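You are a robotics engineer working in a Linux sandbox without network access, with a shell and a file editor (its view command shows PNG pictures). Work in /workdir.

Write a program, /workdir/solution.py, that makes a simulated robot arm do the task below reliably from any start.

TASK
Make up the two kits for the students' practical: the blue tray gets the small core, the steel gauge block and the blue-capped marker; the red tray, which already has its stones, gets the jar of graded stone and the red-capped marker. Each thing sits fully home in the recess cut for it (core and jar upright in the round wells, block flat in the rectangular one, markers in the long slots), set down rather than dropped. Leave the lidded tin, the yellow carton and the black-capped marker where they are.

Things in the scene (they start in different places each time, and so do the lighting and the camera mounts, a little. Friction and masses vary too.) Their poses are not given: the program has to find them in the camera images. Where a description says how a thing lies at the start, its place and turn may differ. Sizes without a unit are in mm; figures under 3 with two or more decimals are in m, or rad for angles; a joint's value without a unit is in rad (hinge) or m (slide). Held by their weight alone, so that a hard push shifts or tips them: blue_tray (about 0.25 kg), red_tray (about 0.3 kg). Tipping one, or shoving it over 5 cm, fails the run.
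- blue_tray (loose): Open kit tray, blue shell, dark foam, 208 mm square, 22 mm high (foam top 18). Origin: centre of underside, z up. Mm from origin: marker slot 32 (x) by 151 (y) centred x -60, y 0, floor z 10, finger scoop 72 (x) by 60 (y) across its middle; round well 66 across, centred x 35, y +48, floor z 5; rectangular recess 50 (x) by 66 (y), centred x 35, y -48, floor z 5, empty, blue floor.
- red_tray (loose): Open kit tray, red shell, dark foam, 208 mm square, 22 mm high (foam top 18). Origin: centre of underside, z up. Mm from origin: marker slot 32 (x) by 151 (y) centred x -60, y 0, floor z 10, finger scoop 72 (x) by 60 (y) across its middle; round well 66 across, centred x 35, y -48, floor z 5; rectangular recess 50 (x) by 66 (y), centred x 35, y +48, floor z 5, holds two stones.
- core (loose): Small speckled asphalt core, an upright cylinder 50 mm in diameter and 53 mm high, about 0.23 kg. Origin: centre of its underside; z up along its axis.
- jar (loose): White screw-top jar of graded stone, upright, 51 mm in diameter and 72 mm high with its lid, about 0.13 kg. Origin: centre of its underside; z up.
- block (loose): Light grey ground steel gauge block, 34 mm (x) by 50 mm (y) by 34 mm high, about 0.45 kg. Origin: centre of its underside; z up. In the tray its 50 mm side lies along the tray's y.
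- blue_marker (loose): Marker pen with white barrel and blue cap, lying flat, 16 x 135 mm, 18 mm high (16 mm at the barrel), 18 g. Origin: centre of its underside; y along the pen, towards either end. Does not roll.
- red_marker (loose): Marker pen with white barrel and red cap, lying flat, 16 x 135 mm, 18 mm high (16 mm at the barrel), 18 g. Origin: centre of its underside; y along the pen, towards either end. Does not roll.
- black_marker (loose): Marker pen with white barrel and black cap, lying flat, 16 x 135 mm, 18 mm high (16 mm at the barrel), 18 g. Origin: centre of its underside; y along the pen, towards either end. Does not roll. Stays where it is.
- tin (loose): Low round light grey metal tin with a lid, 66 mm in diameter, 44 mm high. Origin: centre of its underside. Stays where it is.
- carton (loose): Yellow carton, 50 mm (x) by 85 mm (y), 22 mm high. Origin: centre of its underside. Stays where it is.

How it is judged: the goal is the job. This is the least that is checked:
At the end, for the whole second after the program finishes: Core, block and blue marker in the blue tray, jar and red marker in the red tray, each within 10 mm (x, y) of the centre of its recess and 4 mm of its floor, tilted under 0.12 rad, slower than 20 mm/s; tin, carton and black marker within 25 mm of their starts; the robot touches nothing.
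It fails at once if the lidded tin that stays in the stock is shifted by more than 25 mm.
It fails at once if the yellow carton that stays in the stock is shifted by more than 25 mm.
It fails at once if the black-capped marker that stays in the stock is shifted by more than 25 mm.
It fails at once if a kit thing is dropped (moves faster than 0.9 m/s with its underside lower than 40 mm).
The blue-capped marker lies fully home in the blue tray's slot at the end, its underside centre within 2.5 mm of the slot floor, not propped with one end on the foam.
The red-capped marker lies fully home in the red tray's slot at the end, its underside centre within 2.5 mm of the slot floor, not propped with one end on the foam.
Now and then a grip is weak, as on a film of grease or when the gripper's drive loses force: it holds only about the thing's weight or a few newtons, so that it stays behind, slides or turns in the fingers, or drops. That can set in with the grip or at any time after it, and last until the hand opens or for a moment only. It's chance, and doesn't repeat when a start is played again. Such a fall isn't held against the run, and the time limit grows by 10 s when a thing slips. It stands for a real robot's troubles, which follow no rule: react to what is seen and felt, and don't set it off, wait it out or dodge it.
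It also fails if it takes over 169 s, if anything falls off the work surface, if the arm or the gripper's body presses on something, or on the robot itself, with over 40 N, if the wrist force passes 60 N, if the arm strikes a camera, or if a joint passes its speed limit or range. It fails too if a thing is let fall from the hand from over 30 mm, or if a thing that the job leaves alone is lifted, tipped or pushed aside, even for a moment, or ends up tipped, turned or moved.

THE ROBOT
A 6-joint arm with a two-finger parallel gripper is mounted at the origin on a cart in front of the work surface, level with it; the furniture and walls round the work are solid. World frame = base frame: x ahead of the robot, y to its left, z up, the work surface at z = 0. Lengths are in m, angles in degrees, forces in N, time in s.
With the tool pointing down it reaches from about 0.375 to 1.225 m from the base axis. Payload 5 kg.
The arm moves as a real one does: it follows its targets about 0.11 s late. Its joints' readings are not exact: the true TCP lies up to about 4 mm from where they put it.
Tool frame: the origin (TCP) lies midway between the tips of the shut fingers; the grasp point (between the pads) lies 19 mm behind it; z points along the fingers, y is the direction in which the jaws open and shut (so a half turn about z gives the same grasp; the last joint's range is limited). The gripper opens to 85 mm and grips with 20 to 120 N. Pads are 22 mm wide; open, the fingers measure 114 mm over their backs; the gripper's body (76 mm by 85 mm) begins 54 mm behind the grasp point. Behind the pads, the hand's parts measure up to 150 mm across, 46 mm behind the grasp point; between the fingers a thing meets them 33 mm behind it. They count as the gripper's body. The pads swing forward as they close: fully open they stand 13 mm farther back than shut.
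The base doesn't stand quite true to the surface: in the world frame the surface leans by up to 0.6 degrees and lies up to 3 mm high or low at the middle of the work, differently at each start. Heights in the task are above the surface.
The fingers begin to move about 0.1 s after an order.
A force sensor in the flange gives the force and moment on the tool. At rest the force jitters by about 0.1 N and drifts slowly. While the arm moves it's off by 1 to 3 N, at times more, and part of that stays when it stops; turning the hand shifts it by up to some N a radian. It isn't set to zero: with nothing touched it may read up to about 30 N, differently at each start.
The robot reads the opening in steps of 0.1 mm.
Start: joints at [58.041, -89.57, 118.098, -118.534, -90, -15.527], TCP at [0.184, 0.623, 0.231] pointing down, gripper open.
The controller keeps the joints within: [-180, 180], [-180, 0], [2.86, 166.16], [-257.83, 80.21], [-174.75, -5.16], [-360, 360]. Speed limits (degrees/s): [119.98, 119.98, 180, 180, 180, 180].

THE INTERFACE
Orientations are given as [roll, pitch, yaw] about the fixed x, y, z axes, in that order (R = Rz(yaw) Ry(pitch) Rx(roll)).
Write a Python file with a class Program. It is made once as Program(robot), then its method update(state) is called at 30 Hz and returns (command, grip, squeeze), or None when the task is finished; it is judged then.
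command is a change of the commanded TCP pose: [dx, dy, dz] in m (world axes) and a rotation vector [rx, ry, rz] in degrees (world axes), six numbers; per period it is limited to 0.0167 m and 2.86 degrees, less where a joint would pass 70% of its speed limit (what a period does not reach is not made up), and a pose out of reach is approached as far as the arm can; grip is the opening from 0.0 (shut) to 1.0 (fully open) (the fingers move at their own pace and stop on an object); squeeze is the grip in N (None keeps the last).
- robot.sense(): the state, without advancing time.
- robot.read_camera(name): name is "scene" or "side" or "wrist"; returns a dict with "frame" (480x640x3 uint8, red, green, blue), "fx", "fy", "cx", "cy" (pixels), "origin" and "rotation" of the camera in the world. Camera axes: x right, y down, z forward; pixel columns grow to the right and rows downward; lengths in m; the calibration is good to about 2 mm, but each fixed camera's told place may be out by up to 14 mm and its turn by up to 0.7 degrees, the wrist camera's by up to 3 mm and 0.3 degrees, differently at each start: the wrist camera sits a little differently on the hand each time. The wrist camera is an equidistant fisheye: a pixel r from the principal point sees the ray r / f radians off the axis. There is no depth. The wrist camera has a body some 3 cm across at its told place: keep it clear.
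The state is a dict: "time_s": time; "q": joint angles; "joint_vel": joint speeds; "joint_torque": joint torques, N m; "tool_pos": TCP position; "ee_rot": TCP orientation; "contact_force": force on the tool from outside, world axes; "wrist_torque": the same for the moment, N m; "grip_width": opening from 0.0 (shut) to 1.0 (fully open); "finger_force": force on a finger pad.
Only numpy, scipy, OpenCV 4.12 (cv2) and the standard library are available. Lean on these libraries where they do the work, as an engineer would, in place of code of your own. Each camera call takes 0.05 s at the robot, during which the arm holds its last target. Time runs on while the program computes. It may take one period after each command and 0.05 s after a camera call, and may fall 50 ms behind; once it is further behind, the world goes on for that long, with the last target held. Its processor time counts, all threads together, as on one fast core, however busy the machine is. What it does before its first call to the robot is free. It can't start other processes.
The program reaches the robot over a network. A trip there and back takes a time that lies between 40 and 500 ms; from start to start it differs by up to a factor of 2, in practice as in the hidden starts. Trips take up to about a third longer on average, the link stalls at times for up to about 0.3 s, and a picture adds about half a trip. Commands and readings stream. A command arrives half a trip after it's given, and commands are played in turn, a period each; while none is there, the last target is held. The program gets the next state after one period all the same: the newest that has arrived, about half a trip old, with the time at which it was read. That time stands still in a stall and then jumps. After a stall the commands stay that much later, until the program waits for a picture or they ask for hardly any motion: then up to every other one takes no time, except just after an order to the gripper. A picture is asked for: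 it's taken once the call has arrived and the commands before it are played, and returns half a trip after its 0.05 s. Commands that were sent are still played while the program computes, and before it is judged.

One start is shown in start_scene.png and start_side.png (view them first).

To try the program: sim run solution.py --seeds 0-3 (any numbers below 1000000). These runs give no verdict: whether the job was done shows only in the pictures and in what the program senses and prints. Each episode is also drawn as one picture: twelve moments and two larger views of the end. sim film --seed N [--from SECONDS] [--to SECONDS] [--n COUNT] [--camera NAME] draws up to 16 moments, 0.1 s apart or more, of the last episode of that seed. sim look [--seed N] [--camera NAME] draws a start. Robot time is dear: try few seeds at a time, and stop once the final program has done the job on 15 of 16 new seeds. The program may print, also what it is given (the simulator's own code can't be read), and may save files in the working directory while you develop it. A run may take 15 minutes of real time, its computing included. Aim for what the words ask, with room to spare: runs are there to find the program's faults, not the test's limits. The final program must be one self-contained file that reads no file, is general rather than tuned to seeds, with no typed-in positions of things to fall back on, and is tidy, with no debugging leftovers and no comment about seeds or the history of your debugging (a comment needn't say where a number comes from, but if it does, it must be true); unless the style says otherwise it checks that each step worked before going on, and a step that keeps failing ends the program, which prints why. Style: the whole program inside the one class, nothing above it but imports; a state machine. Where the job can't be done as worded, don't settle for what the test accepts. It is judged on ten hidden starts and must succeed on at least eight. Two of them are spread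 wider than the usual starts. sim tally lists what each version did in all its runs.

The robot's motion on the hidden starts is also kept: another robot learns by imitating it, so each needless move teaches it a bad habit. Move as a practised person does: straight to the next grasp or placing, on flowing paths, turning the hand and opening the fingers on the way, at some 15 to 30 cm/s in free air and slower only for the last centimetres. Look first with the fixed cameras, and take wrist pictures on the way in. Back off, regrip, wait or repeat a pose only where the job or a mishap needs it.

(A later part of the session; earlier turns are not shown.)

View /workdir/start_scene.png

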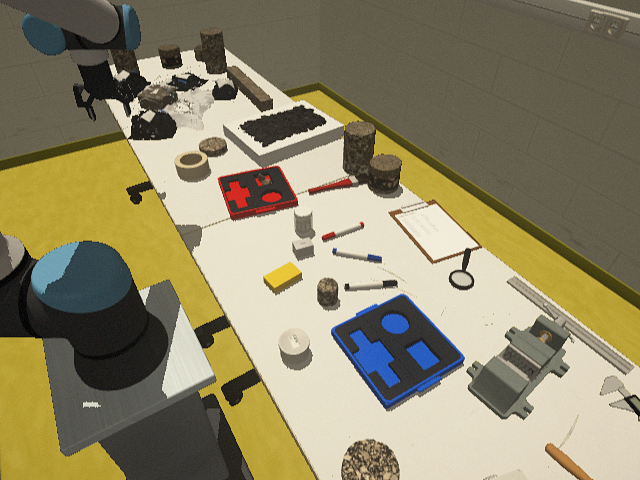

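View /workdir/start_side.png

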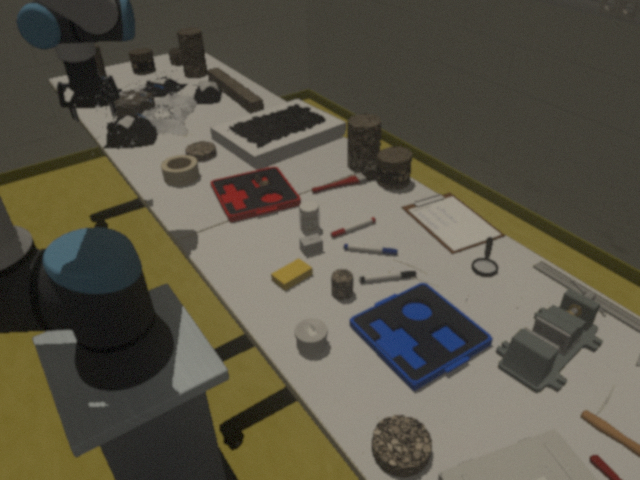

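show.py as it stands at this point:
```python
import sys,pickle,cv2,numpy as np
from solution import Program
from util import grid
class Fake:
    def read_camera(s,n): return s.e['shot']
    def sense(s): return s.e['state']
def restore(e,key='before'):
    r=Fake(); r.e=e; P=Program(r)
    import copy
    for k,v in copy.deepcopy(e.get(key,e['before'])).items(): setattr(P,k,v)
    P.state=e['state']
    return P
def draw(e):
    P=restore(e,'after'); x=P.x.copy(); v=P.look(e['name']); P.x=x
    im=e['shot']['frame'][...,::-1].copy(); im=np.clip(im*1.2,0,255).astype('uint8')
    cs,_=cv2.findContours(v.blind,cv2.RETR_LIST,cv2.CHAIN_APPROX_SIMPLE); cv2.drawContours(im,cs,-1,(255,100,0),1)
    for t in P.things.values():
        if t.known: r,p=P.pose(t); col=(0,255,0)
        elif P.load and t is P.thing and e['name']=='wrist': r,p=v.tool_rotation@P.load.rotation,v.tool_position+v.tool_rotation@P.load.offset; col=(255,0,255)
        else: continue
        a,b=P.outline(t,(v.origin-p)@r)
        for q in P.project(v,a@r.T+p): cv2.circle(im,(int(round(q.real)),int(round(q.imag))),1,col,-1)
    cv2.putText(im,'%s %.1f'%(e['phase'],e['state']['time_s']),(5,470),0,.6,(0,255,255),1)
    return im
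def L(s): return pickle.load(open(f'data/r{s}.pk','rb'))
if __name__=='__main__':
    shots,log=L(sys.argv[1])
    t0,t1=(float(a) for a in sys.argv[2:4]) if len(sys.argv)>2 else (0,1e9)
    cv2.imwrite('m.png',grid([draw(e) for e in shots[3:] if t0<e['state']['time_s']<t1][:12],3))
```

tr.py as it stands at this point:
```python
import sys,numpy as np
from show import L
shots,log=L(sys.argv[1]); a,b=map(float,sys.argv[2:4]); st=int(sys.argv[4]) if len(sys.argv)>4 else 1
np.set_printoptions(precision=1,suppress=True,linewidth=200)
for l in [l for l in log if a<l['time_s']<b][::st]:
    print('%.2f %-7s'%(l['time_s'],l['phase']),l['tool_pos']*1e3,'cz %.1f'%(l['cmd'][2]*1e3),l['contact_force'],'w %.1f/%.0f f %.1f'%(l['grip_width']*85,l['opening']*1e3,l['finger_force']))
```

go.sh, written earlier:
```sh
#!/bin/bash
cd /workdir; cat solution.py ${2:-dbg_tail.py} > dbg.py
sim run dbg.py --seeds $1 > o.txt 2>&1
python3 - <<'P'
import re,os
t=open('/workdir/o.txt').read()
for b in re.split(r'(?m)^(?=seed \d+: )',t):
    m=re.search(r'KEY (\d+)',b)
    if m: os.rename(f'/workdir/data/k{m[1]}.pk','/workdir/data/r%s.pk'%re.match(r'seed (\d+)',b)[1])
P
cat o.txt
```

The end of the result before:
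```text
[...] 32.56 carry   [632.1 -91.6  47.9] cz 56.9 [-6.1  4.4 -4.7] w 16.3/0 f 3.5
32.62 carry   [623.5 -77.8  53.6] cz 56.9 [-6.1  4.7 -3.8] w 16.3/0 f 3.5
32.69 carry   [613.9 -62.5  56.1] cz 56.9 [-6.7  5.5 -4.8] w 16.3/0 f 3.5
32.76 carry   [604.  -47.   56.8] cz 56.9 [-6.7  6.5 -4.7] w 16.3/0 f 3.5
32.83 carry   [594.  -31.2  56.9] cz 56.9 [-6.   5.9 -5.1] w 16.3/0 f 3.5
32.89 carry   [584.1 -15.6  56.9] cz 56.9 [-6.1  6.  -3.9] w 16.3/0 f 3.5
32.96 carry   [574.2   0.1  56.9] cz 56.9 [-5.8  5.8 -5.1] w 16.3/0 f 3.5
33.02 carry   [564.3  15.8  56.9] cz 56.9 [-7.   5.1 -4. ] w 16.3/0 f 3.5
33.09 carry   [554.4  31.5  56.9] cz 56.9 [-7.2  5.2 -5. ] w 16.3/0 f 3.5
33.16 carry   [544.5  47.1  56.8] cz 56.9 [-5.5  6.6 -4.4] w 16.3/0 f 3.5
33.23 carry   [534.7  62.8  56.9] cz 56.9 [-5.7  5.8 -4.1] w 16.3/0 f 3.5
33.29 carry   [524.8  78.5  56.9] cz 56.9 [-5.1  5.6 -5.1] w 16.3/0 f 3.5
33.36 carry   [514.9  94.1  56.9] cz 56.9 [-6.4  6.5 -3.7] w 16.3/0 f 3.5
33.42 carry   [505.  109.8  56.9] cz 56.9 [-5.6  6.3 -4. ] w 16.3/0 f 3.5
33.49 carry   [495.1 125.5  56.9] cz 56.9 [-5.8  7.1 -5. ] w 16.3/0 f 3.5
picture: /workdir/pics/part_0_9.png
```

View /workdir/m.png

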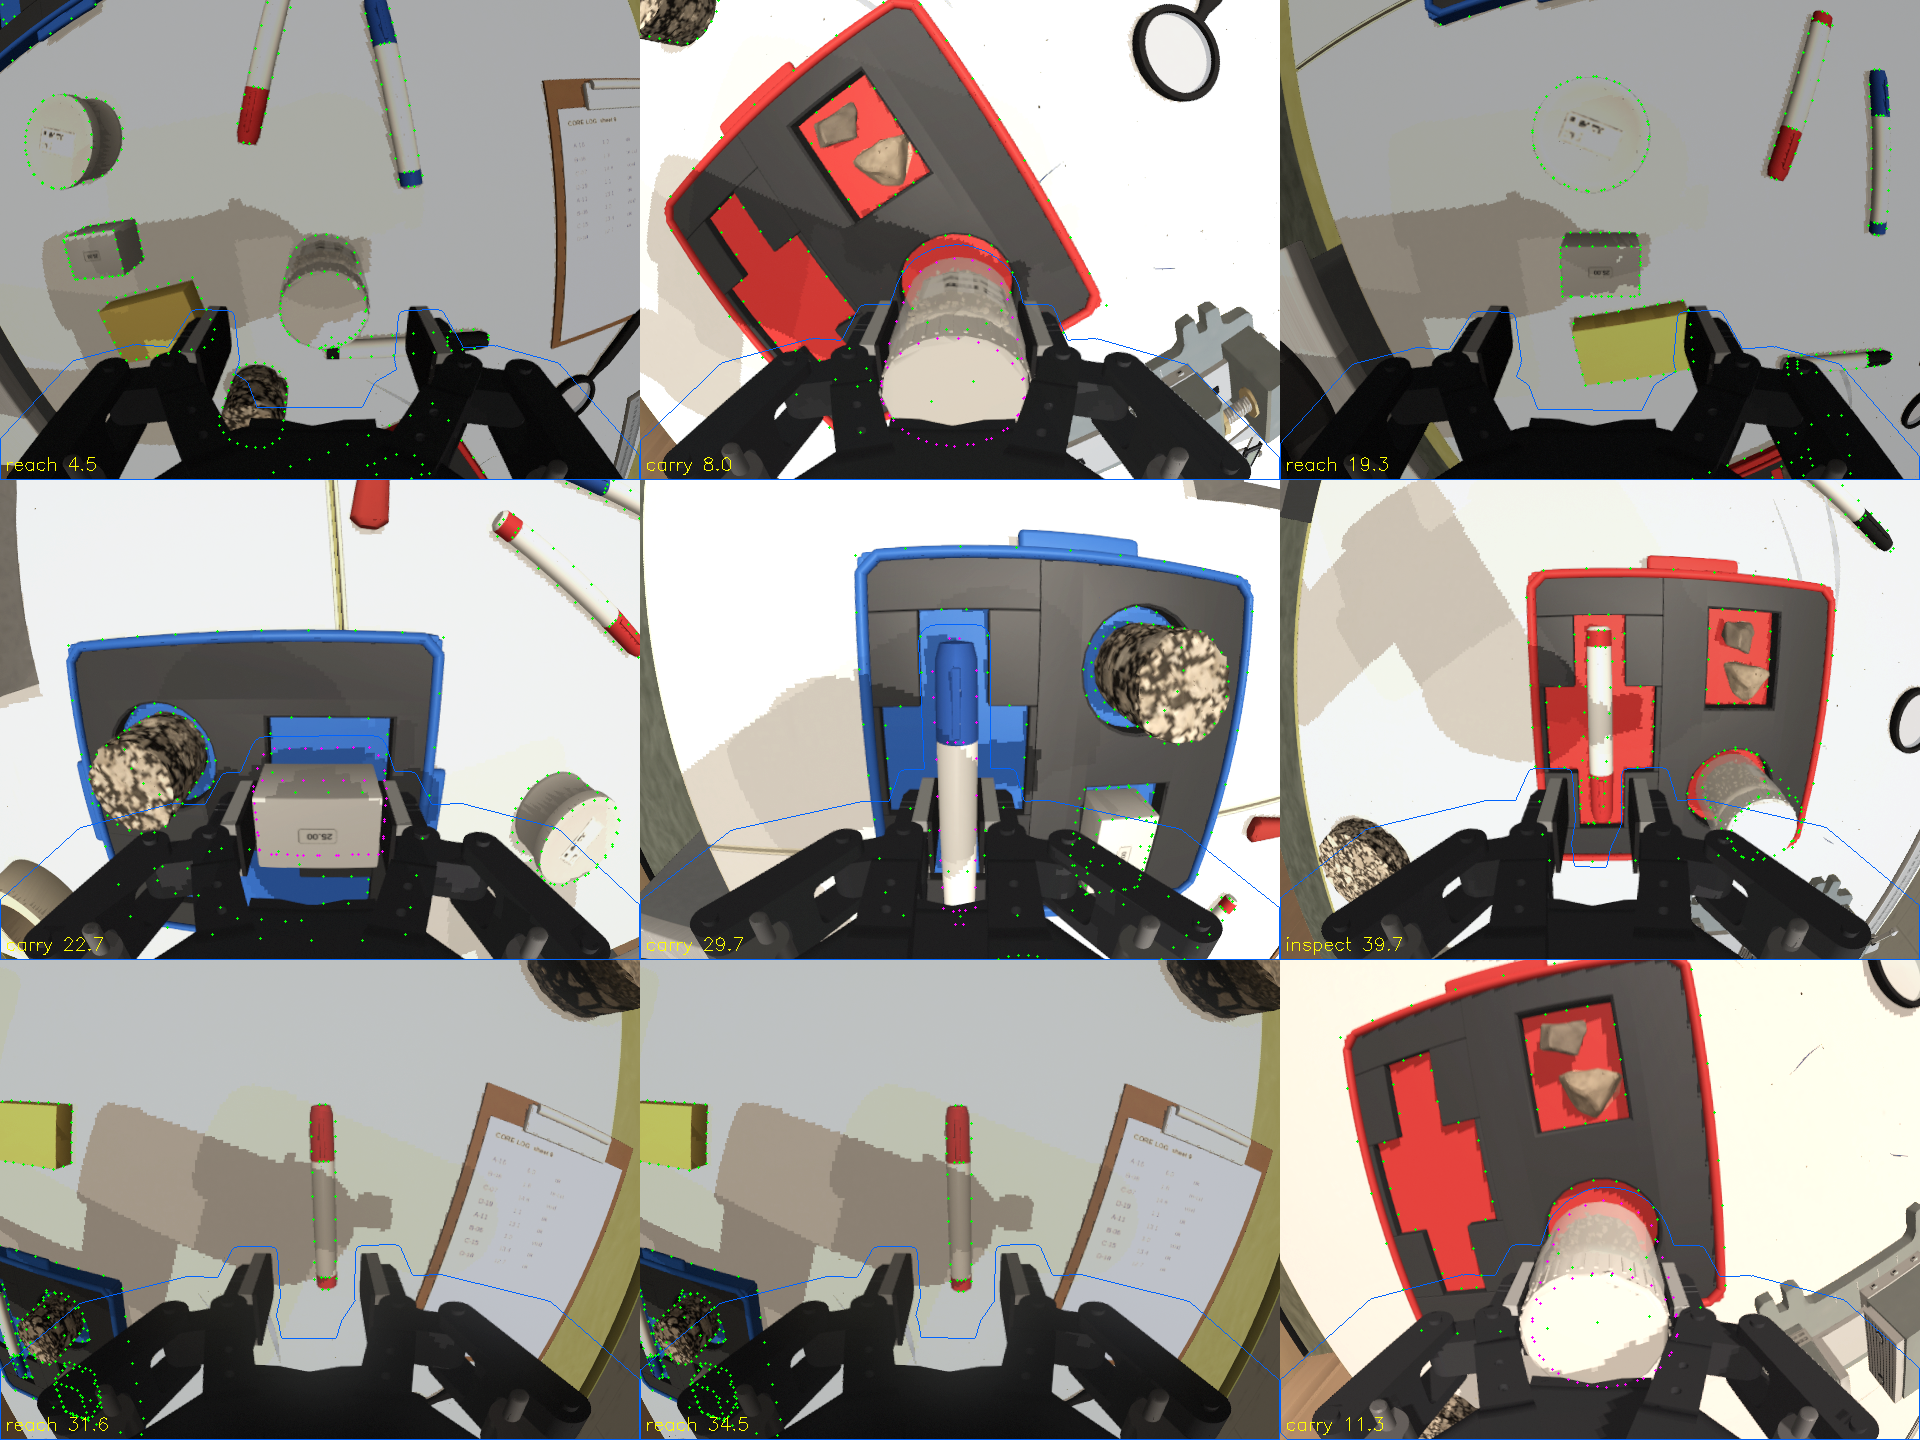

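```bash
cd /workdir; cat > chk.py <<'E'
from show import *
np.set_printoptions(precision=1,suppress=True,linewidth=200)
for s in sys.argv[1:]:
    shots,log=L(s)
    print(s,'pic',np.array([np.linalg.norm(e['state']['tool_pos']-e['before']['position'])*1e3 for e in shots[3:]]))
    print(s,'cam',np.array([np.linalg.norm(e['shot']['origin']-e['before']['rotation']@e['before']['mount'][1]-e['before']['position'])*1e3 for e in shots[3:]]))
    print(s,'rest',np.array([np.linalg.norm((b['tool_pos']-a['cmd'])[:2])*1e3 for a,b in zip(log,log[1:]) if a['phase']!=b['phase'] and a['phase'] in('pick','release')]))
E
python3 chk.py 4 5 6 7 8 10 11
```

View /workdir/pics/part_0_9.png

```text
4 pic [0.3 0.2 0.4 0.5 0.3 0.5 0.1 0.4 0.4 0.3 0.2 0.2]
4 cam [2.9 2.7 2.9 2.9 2.4 3.  1.  3.7 2.9 2.9 2.5 1.8]
4 rest [0.2 0.1 0.3 0.  0.4 0.  0.7 0.1 0.  0.2 0.1]
5 pic [0.4 0.7 0.4 0.7 0.4 0.6 0.4 0.5 0.5 0.4 0.2]
5 cam [3.  4.1 2.9 4.3 2.8 2.5 3.  3.2 2.9 2.6 1.7]
5 rest [0.3 0.  0.1 0.1 0.2 0.  0.  0.1 0.  0.2]
6 pic [0.4 0.4 0.2 0.6 0.4 0.7 0.3 0.4 0.3 0.3 0.2]
6 cam [2.9 2.8 2.4 4.2 3.  3.1 1.6 4.1 3.2 3.1 1.9]
6 rest [0.1 0.  0.1 0.  0.2 0.  0.1 0.1 0.1 0.1]
7 pic [0.3 0.4 0.3 0.4 0.4 0.5 0.3 0.4 0.3 0.4 0.2]
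7 cam [2.9 2.8 2.9 2.9 2.8 2.4 3.1 4.1 2.8 4.  1.8]
7 rest [0.1 0.  0.2 0.1 0.3 0.  0.1 0.2 0.1 0.2]
8 pic [0.5 0.5 0.5 0.6 0.5 0.6 0.5 0.7 0.5 0.4 0.3]
8 cam [3.  3.  2.9 2.8 2.8 2.3 2.6 4.4 2.9 2.5 1.8]
8 rest [0.1 0.1 0.1 0.  0.2 0.  0.1 0.1 0.1 0.1]
10 pic [0.4 0.6 0.4 0.4 0.4 0.6 0.3 0.4 0.4 0.3 0.2]
10 cam [2.9 4.2 3.  2.9 2.6 2.5 2.9 3.6 3.  2.6 1.7]
10 rest [0.3 0.1 0.3 0.  0.4 0.  0.2 0.1 0.2 0.1]
11 pic [0.3 0.4 0.5 0.4 0.6 0.3 0.6 0.2 0.5 0.3 0.3 0.2]
11 cam [2.9 2.8 3.8 3.  3.  2.9 2.4 2.8 4.5 2.8 3.  1.8]
11 rest [0.2 0.2 0.1 0.4 0.  0.4 0.1 0.2 0.1 0.1 0.2]
```

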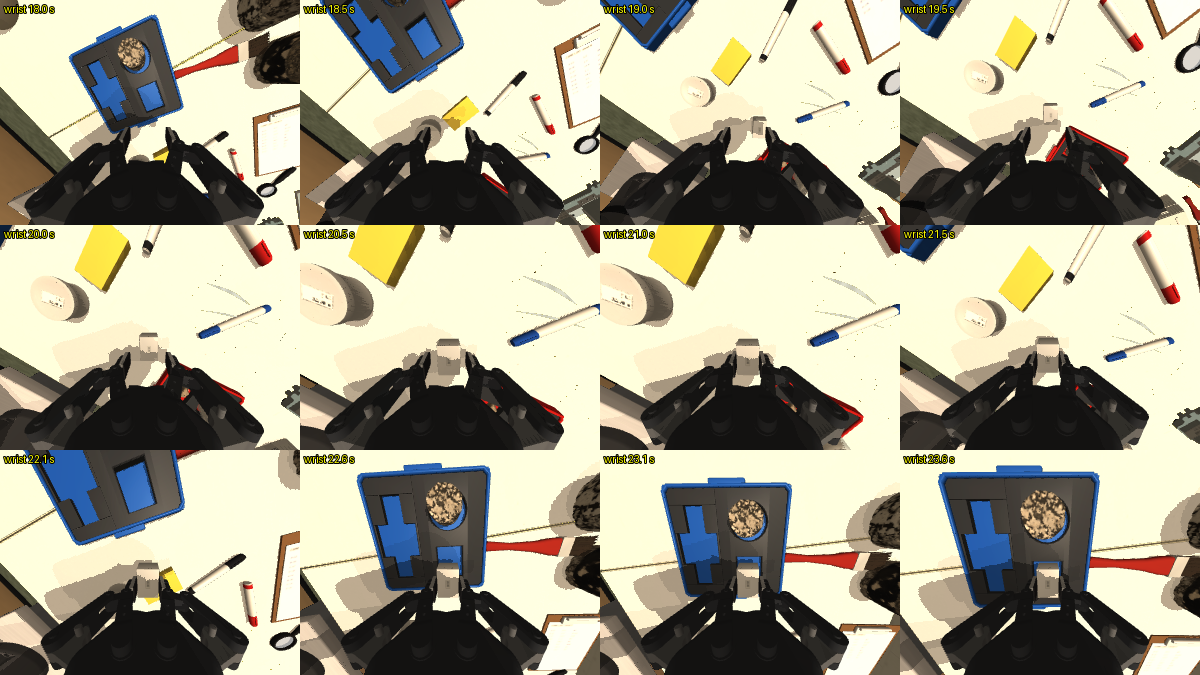

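```bash
cd /workdir; cat > lag_tail.py <<'E'

Base=Program
class Program(Base):
    def choose(s):
        t=s.things['red_tray']; c=s.pose(t)[1]
        home=np.r_[c[0]-.05,c[1],.13]
        yield from s.travel(home,s.pointing_down(0.))
        yield from s.wait(lambda:False,.6); s.observe(t); s.observe(t)
        for d,yaw,wait in (((.15,0,0),0,0),((0,.15,0),0,0),((0,0,.1),0,0),((0,0,0),.8,0),((.15,0,0),0,.1),((.15,0,0),0,.2)):
            yield from s.travel(home+d,s.pointing_down(yaw))
            yield from s.travel(home,s.pointing_down(0.))
            yield from s.wait(lambda:False,wait)
            out=[]
            for k in range(2):
                x,cov=s.x.copy(),s.cov.copy()
                v=s.look('wrist'); s.restart(s.ARM,[.01]*3); s.cov[t.index[5],t.index[5]]+=.03**2; s.track(v,t)
                out.append((np.round(s.x[s.ARM]*1e3,1),round((s.x-x)[t.index[5]]*1e3,1),np.round((v.origin-s.rotation@s.mount[1]-s.position)*1e3,1)))
                s.x,s.cov=x,cov
                yield from s.wait(lambda:False,.4)
            print(d,yaw,wait,'err',out[0][:2],'lag',out[0][2],'| rest',out[1][:2])
        return 'done'
E
./go.sh 6 lag_tail.py
```

```text
seed 6: ran (26.81 s, 0.92 s of it while the program computed)
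  peaks (forces smoothed over 0.04 s; joint_speed as a share of its limit): {'wrist_N': 1.63, 'joint_speed': 0.4}
  printed:
    (0.15, 0, 0) 0 0 err (array([ 0.1,  0.3, -0.4]), np.float64(0.8)) lag [ 2.5 -0.   0.1] | rest (array([ 0.1,  0.3, -0.2]), np.float64(0.4))
    (0, 0.15, 0) 0 0 err (array([ 0.1,  0.2, -0.3]), np.float64(0.6)) lag [0.  2.7 0. ] | rest (array([ 0.2,  0.3, -0.2]), np.float64(0.4))
    (0, 0, 0.1) 0 0 err (array([ 0.1,  0.3, -0.3]), np.float64(0.4)) lag [-0.2  0.1  2.3] | rest (array([ 0.2,  0.3, -0.2]), np.float64(0.4))
    (0, 0, 0) 0.8 0 err (array([ 0.2,  0.2, -0.4]), np.float64(0.7)) lag [ 0.   1.1 -0. ] | rest (array([ 0.2,  0.3, -0.2]), np.float64(0.2))
    (0.15, 0, 0) 0 0.1 err (array([ 0.1,  0.3, -0.3]), np.float64(0.6)) lag [ 0.4 -0.   0. ] | rest (array([ 0.2,  0.3, -0.2]), np.float64(0.4))
    (0.15, 0, 0) 0 0.2 err (array([ 0.1,  0.3, -0.3]), np.float64(0.4)) lag [ 0. -0.  0.] | rest (array([ 0.2,  0.3, -0.2]), np.float64(0.4))
seed 6 drawn, picture: /workdir/pics/film_31_6.png
1 run
```

```bash
cd /workdir; python3 tr.py 6 19.2 21.2 2; cat > ih.py <<'E'
from show import *
name=sys.argv[1]; ims=[]
for s in sys.argv[2:]:
    shots,log=L(s)
    for e in shots:
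        if e['phase']=='carry' and e['before']['thing'].name==name:
            e=dict(e); e['after']=dict(e['after'],load=e['before']['load'])
            ims.append(cv2.resize(draw(e)[200:460,190:450],None,fx=1.8,fy=1.8)); cv2.putText(ims[-1],s,(5,30),0,1,(0,255,255),2)
cv2.imwrite('m.png',grid(ims,4))
E
python3 ih.py jar 0 1 2 3 4 5 6 7 8 10 11
```

View /workdir/m.png

```text
19.29 pick    [447.8  80.2 115. ] cz 114.5 [-4.  10.4  1.4] w 72.0/72 f 0.0
19.36 pick    [447.8  80.1 115. ] cz 111.2 [-3.6 10.2  1.5] w 72.0/72 f 0.0
19.43 pick    [447.8  80.  115. ] cz 103.7 [-3.6 10.   1.3] w 72.0/72 f 0.0
19.49 pick    [448.1  80.3 114.8] cz 92.7 [-3.8 10.   1.9] w 72.0/72 f 0.0
19.56 pick    [448.5  80.6 113.1] cz 80.7 [-3.5  9.7  2.6] w 72.0/72 f 0.0
19.62 pick    [448.9  80.7 108.5] cz 68.9 [-3.6 10.3  3.6] w 72.0/72 f 0.0
19.69 pick    [448.9  80.8 100.3] cz 57.6 [-4.2 10.3  3.4] w 72.0/72 f 0.0
19.76 pick    [448.9  80.8  89.6] cz 47.4 [-3.8  9.   1.9] w 72.0/72 f 0.0
19.82 pick    [448.9  80.8  78. ] cz 38.7 [-3.1  9.6  1.3] w 72.0/72 f 0.0
19.89 pick    [448.8  80.8  66.4] cz 31.6 [-4.2  9.9  1.4] w 72.0/72 f 0.0
19.96 pick    [448.7  80.8  55.5] cz 26.2 [-3.6 10.3  1.3] w 72.0/72 f 0.0
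20.02 pick    [448.6  80.8  45.8] cz 22.5 [-4.  10.2  1.4] w 72.0/72 f 0.0
20.09 pick    [448.5  80.9  37.5] cz 20.4 [-3.9  9.6  1.2] w 72.0/72 f 0.0
20.16 pick    [448.5  80.9  30.8] cz 19.4 [-3.5 10.   1.5] w 72.0/72 f 0.0
20.23 pick    [448.4  80.9  25.8] cz 19.1 [-4.1  9.6  1.2] w 72.0/72 f 0.0
20.29 pick    [448.4  80.9  22.4] cz 19.1 [-4.5  9.2  1.6] w 72.0/72 f 0.0
20.36 pick    [448.4  80.9  20.5] cz 19.1 [-4.3  9.6  0.6] w 72.0/0 f 0.0
20.43 pick    [448.5  80.9  19.5] cz 19.1 [-4.3 10.2  1.9] w 72.0/0 f 0.0
20.49 pick    [448.4  80.9  19.1] cz 19.1 [-4.2 10.2  1.9] w 72.0/0 f 0.0
20.56 pick    [448.5  80.9  19.1] cz 19.1 [-4.4  9.6  1.9] w 72.0/0 f 0.0
20.62 pick    [448.5  80.9  19.1] cz 19.1 [-4.1  9.4  1.6] w 66.3/0 f 0.0
20.69 pick    [448.6  80.9  19.1] cz 19.1 [-4.1  9.5  1.7] w 56.7/0 f 0.0
20.76 carry   [448.7  80.8  19.2] cz 19.1 [2.  9.4 4.8] w 48.9/0 f 36.5
20.82 carry   [448.9  80.8  19.3] cz 21.3 [-3.9 10.   5.6] w 48.9/0 f 36.9
20.89 carry   [448.9  80.8  19.3] cz 28.0 [-4.1  9.8  5.5] w 48.9/0 f 36.9
20.96 carry   [448.8  80.8  19.3] cz 39.0 [-2.8  9.6  0.4] w 48.9/0 f 36.3
21.02 carry   [448.3  80.9  20. ] cz 51.3 [-4.7  9.7 -4.9] w 48.9/0 f 37.0
21.09 carry   [447.9  81.   23.6] cz 63.1 [-3.4  9.5 -4.5] w 48.9/0 f 37.0
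21.16 carry   [447.9  81.   31.3] cz 72.2 [-4.4  9.9 -5.1] w 48.9/0 f 37.0
```

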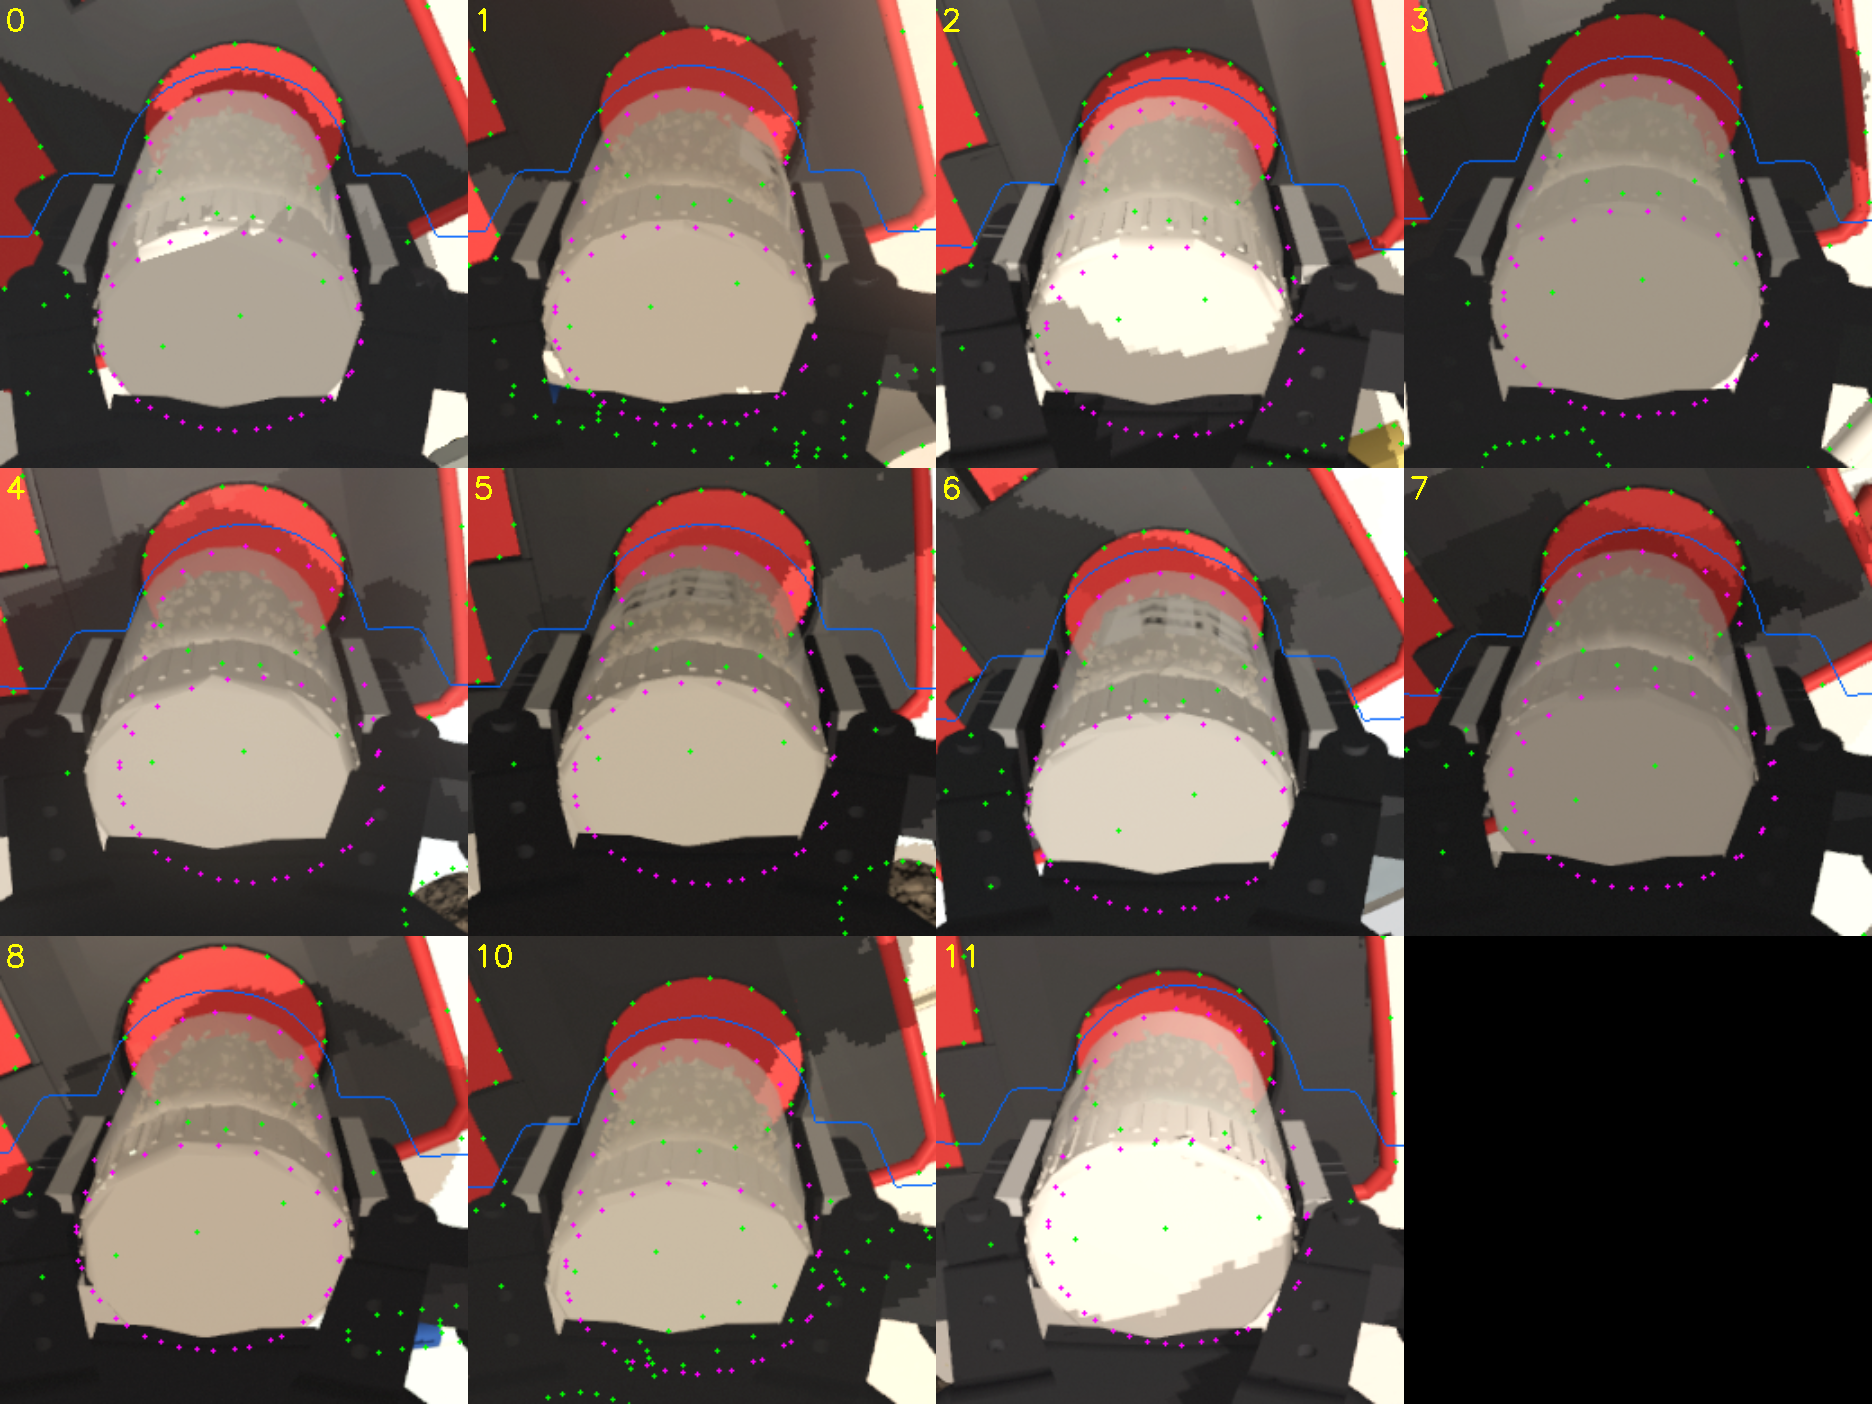

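```bash
cd /workdir; cat > fg.py <<'E'
from show import *
np.set_printoptions(precision=2,suppress=True,linewidth=200)
from scipy.spatial.transform import Rotation as Ro
ims=[]
for s in (0,1,2,3,4,5,6,7,8,10):
    shots,log=L(s); e=shots[0]; P=restore(shots[1]); P.robot.e=e; v=P.look('wrist')
    print(s,P.mount[1]*1e3,Ro.from_matrix(P.mount[0]).as_euler('xyz',degrees=True),v.focal,v.centre)
    im=cv2.resize(np.clip(e['shot']['frame'][280:440,140:500,::-1]*1.6,0,255).astype('uint8'),None,fx=2.6,fy=2.6,interpolation=cv2.INTER_CUBIC)
    for sg in (-1,1):
        pts=np.array([(11,50,-13),(11,42.5,-13),(-11,42.5,-13),(-11,42.5,-50),(11,42.5,-50),(11,42.5,-13)])*(1,sg,1)/1e3
        px=(P.project(v,pts@v.tool_rotation.T+v.tool_position)-(140+280j)+.5+.5j)*2.6
        cv2.polylines(im,[np.c_[px.real,px.imag].astype(np.int32)],False,(0,0,255),1)
    ims.append(im)
cv2.imwrite('m.png',grid(ims,2))
E
python3 fg.py
```

View /workdir/m.png

```text
0 [  77.47    4.29 -143.25] [-17.4   -0.    89.96] 371.64829954431775 (325.8981582560569+244.04730226010352j)
1 [  77.45    4.3  -143.24] [-17.4   -0.    89.96] 371.64829954431775 (325.8981582560569+244.04730226010352j)
2 [  77.46    4.32 -143.25] [-17.4   -0.01  89.96] 371.64829954431775 (325.8981582560569+244.04730226010352j)
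3 [  77.45    4.31 -143.23] [-17.4   -0.    89.96] 371.64829954431775 (325.8981582560569+244.04730226010352j)
4 [  77.46    4.31 -143.25] [-17.4   -0.    89.96] 371.64829954431775 (325.8981582560569+244.04730226010352j)
5 [  77.46    4.31 -143.21] [-17.41  -0.    89.96] 371.64829954431775 (325.8981582560569+244.04730226010352j)
6 [  77.46    4.27 -143.22] [-17.4   -0.01  89.96] 371.64829954431775 (325.8981582560569+244.04730226010352j)
7 [  77.45    4.29 -143.23] [-17.41  -0.01  89.96] 371.64829954431775 (325.8981582560569+244.04730226010352j)
8 [  77.44    4.29 -143.2 ] [-17.4   -0.    89.96] 371.64829954431775 (325.8981582560569+244.04730226010352j)
10 [  77.45    4.3  -143.26] [-17.4   -0.    89.96] 371.64829954431775 (325.8981582560569+244.04730226010352j)
```

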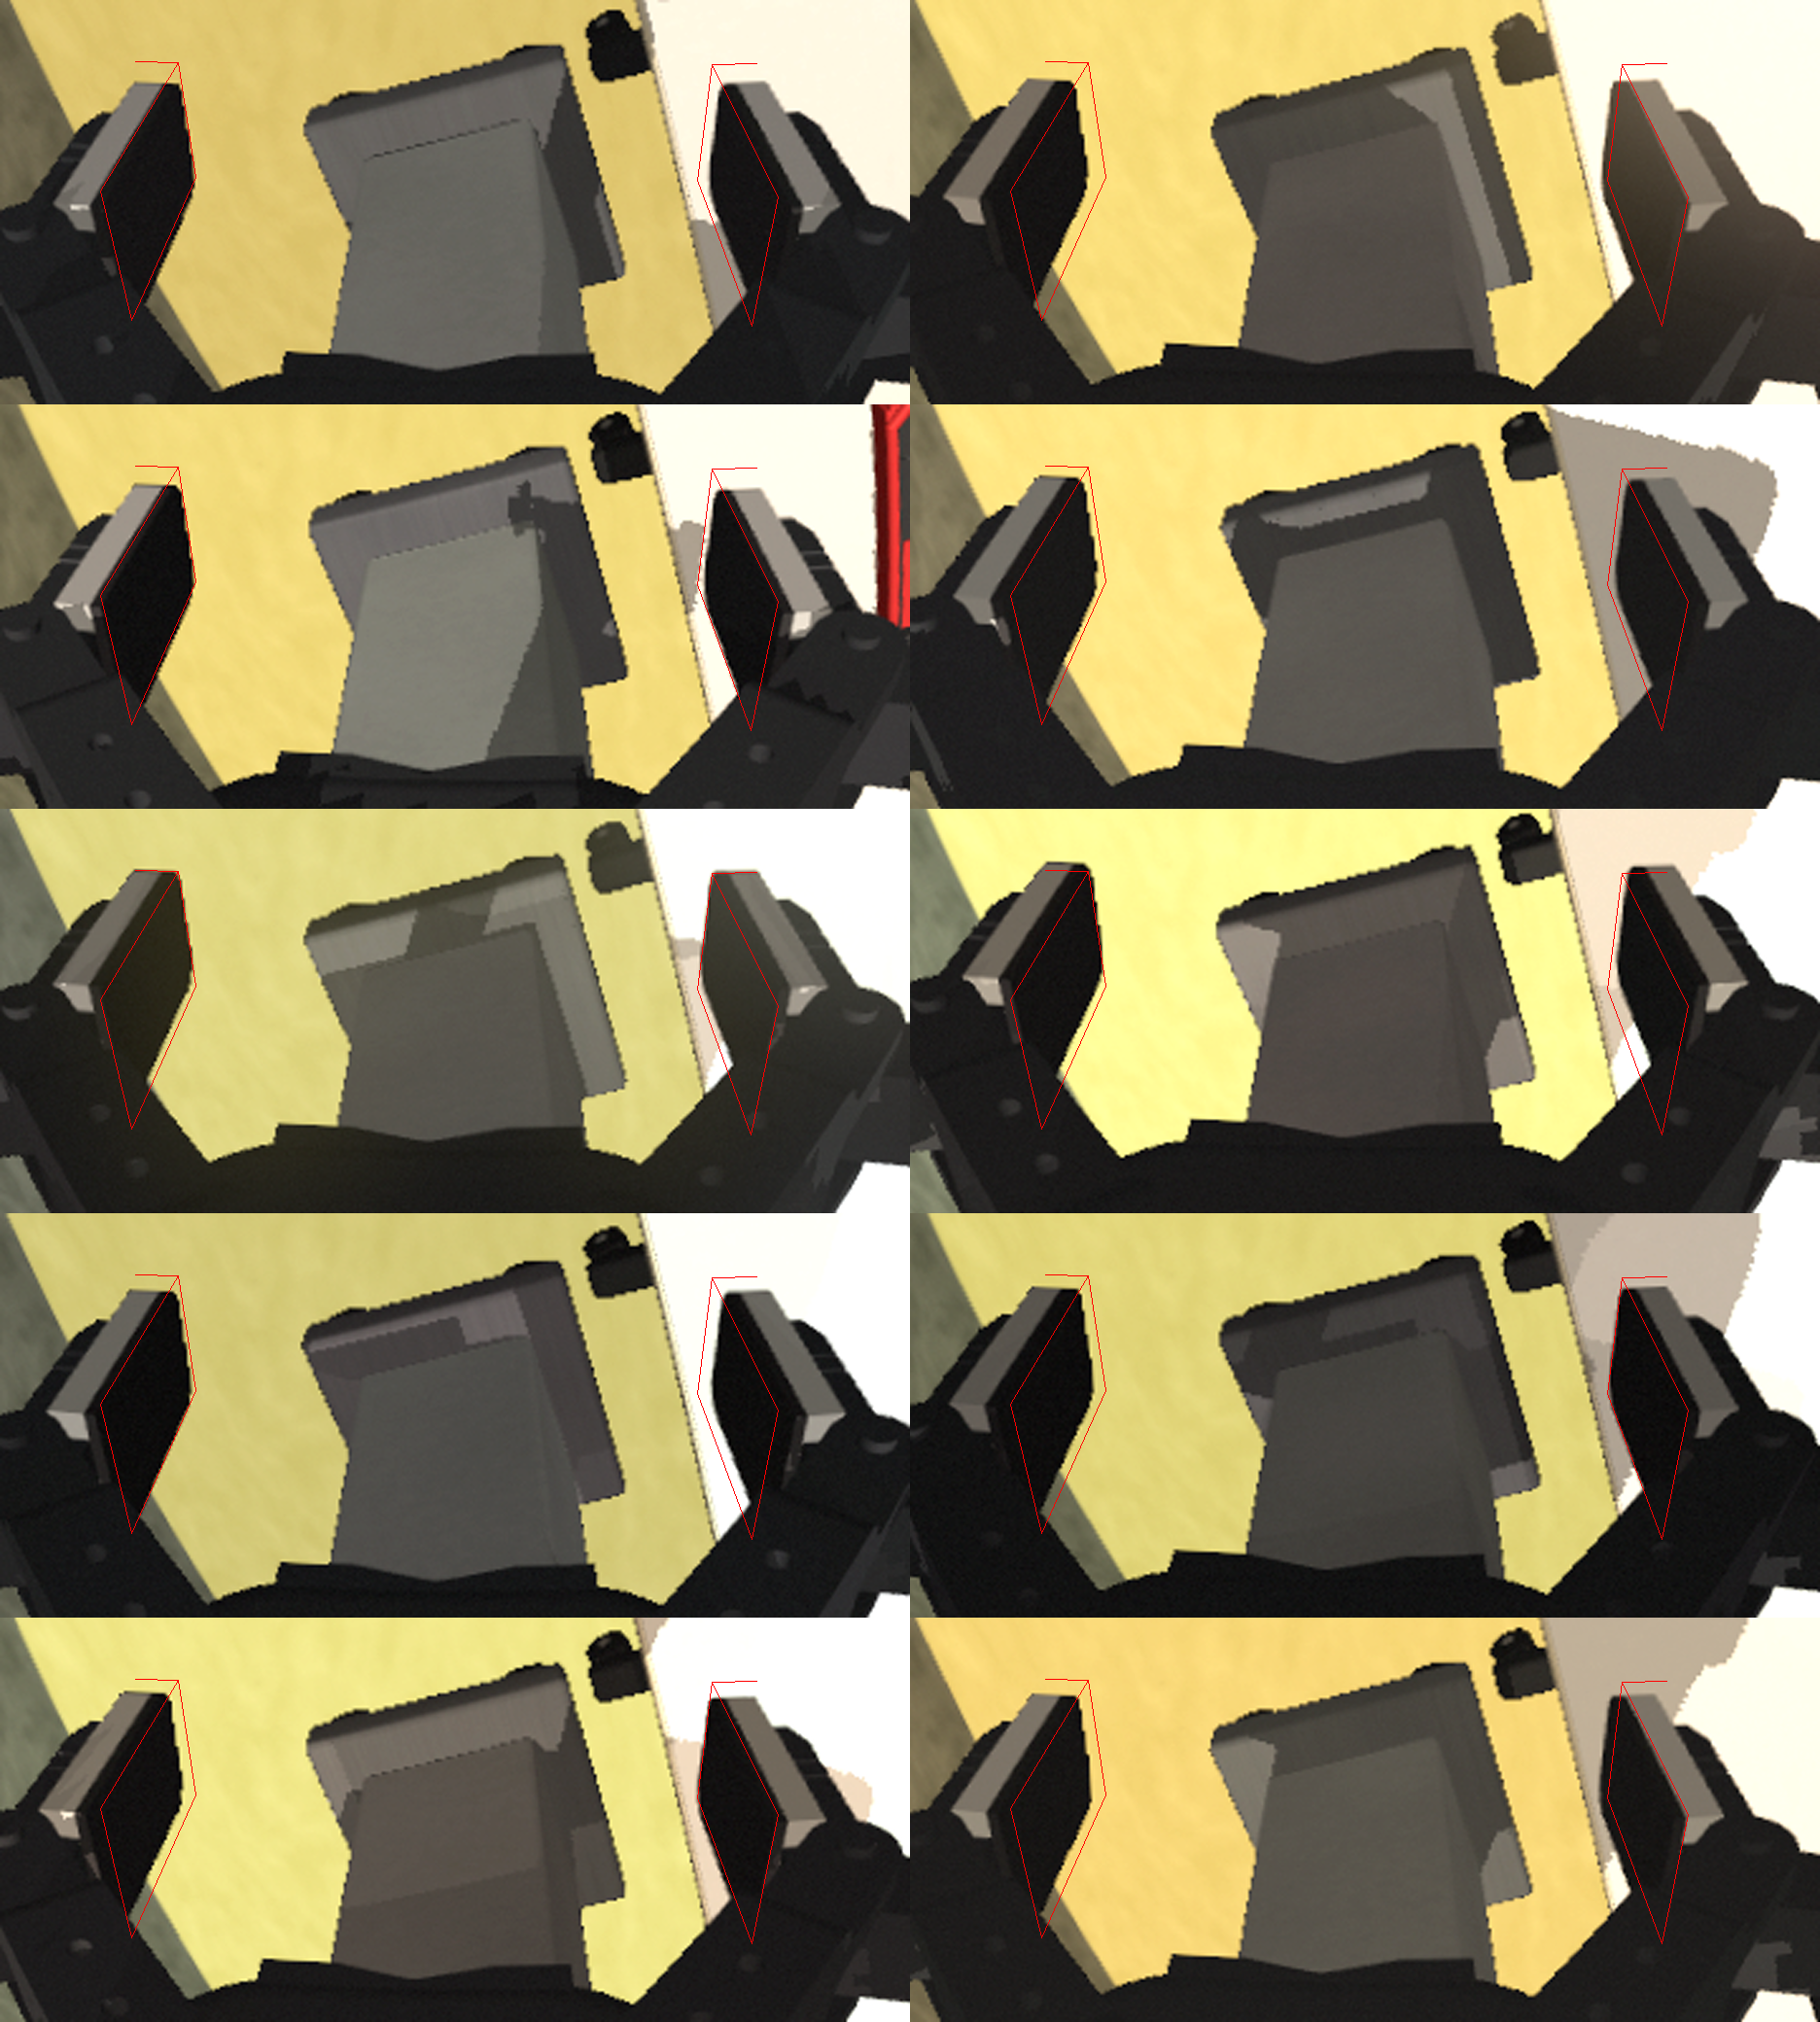

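```bash
cd /workdir; cat > q.py <<'E'
from show import *
np.set_printoptions(precision=1,suppress=True,linewidth=200)
shots,log=L(6)
for e in shots[3:]:
    P=restore(e,'after'); print('%.1f'%e['state']['time_s'],e['phase'],'arm',P.x[P.ARM]*1e3,'cam',P.x[14:21]*1e3,'block',P.pose(P.things['block'])[1]*1e3,'yaw %.0f'%np.degrees(P.yaw()),P.load and P.load.offset*1e3, P.grasp.position*1e3)
E
python3 q.py; python3 ih.py block 0 1 2 3 4 5 6 7 8 10 11
```

View /workdir/m.png

```text
4.5 reach arm [ 0.2  0.6 -0.1] cam [-0.2 -5.4 -0.8  6.5  1.3  2.8 -0.6] block [446.5  79.9   0. ] yaw 70 None [602.1  13.3  26.2]
8.0 carry arm [ 0.3 -0.  -0.3] cam [ 0.1 -5.4 -0.4  6.4  1.1  4.2 -0.5] block [446.7  80.    0. ] yaw 70 [ 0.   0.  26.4] [598.3   2.9  27.8]
11.8 reach arm [-0.1 -0.  -0.1] cam [ 0.  -5.5 -0.5  6.5  1.4  5.  -0.5] block [447.   80.4   0. ] yaw 71 None [506.4 -81.8  20.6]
15.9 carry arm [-0.2  0.4 -0.4] cam [ 0.1 -5.6 -0.3  7.4  1.   6.  -1. ] block [447.6  80.4  -0. ] yaw 72 [-0.   0.  17.5] [506.9 -82.5  20.5]
19.3 reach arm [-0.8  0.1 -0.2] cam [ 0.  -6.  -0.3  7.4  0.2  6.3 -1.4] block [447.8  80.9  -0. ] yaw 75 None [447.8  80.   19. ]
22.7 carry arm [-0.5  1.  -0.3] cam [-0.8 -0.1  1.5  5.  -0.1  6.5 -0.8] block [445.1  74.7  -0. ] yaw -4 [ 0.   0.  15.5] [448.6  80.8  19.1]
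26.0 reach arm [0.7 0.5 0.3] cam [-0.4 -0.2  1.4  4.4 -0.3  6.9 -0.5] block [515.8 316.    5.1] yaw 81 None [685.2 100.3   6.5]
29.7 carry arm [ 0.3 -0.5 -0.9] cam [-0.3  0.1  1.6  4.9 -1.5  6.9 -1. ] block [515.8 315.8   5.1] yaw 86 [-0.  -0.   3.9] [683.8 100.4   5.8]
33.0 reach arm [0.4 0.4 0.2] cam [-0.3 -0.   1.5  4.2 -1.7  7.4 -0.8] block [516.2 315.8   5.1] yaw 57 None [615.8 156.5   7.7]
37.1 carry arm [ 1.  -0.  -0.2] cam [-0.1  0.3  1.7  4.1 -2.   7.6 -1.1] block [516.1 315.5   5.1] yaw 102 [-0.  -0.   3.9] [615.7 155.5   6.5]
39.7 inspect arm [ 0.8  0.1 -0.3] cam [-0.1  0.4  1.7  3.9 -2.   7.7 -1. ] block [516.1 315.4   5.1] yaw 102 None [615.7 155.5   6.5]
```

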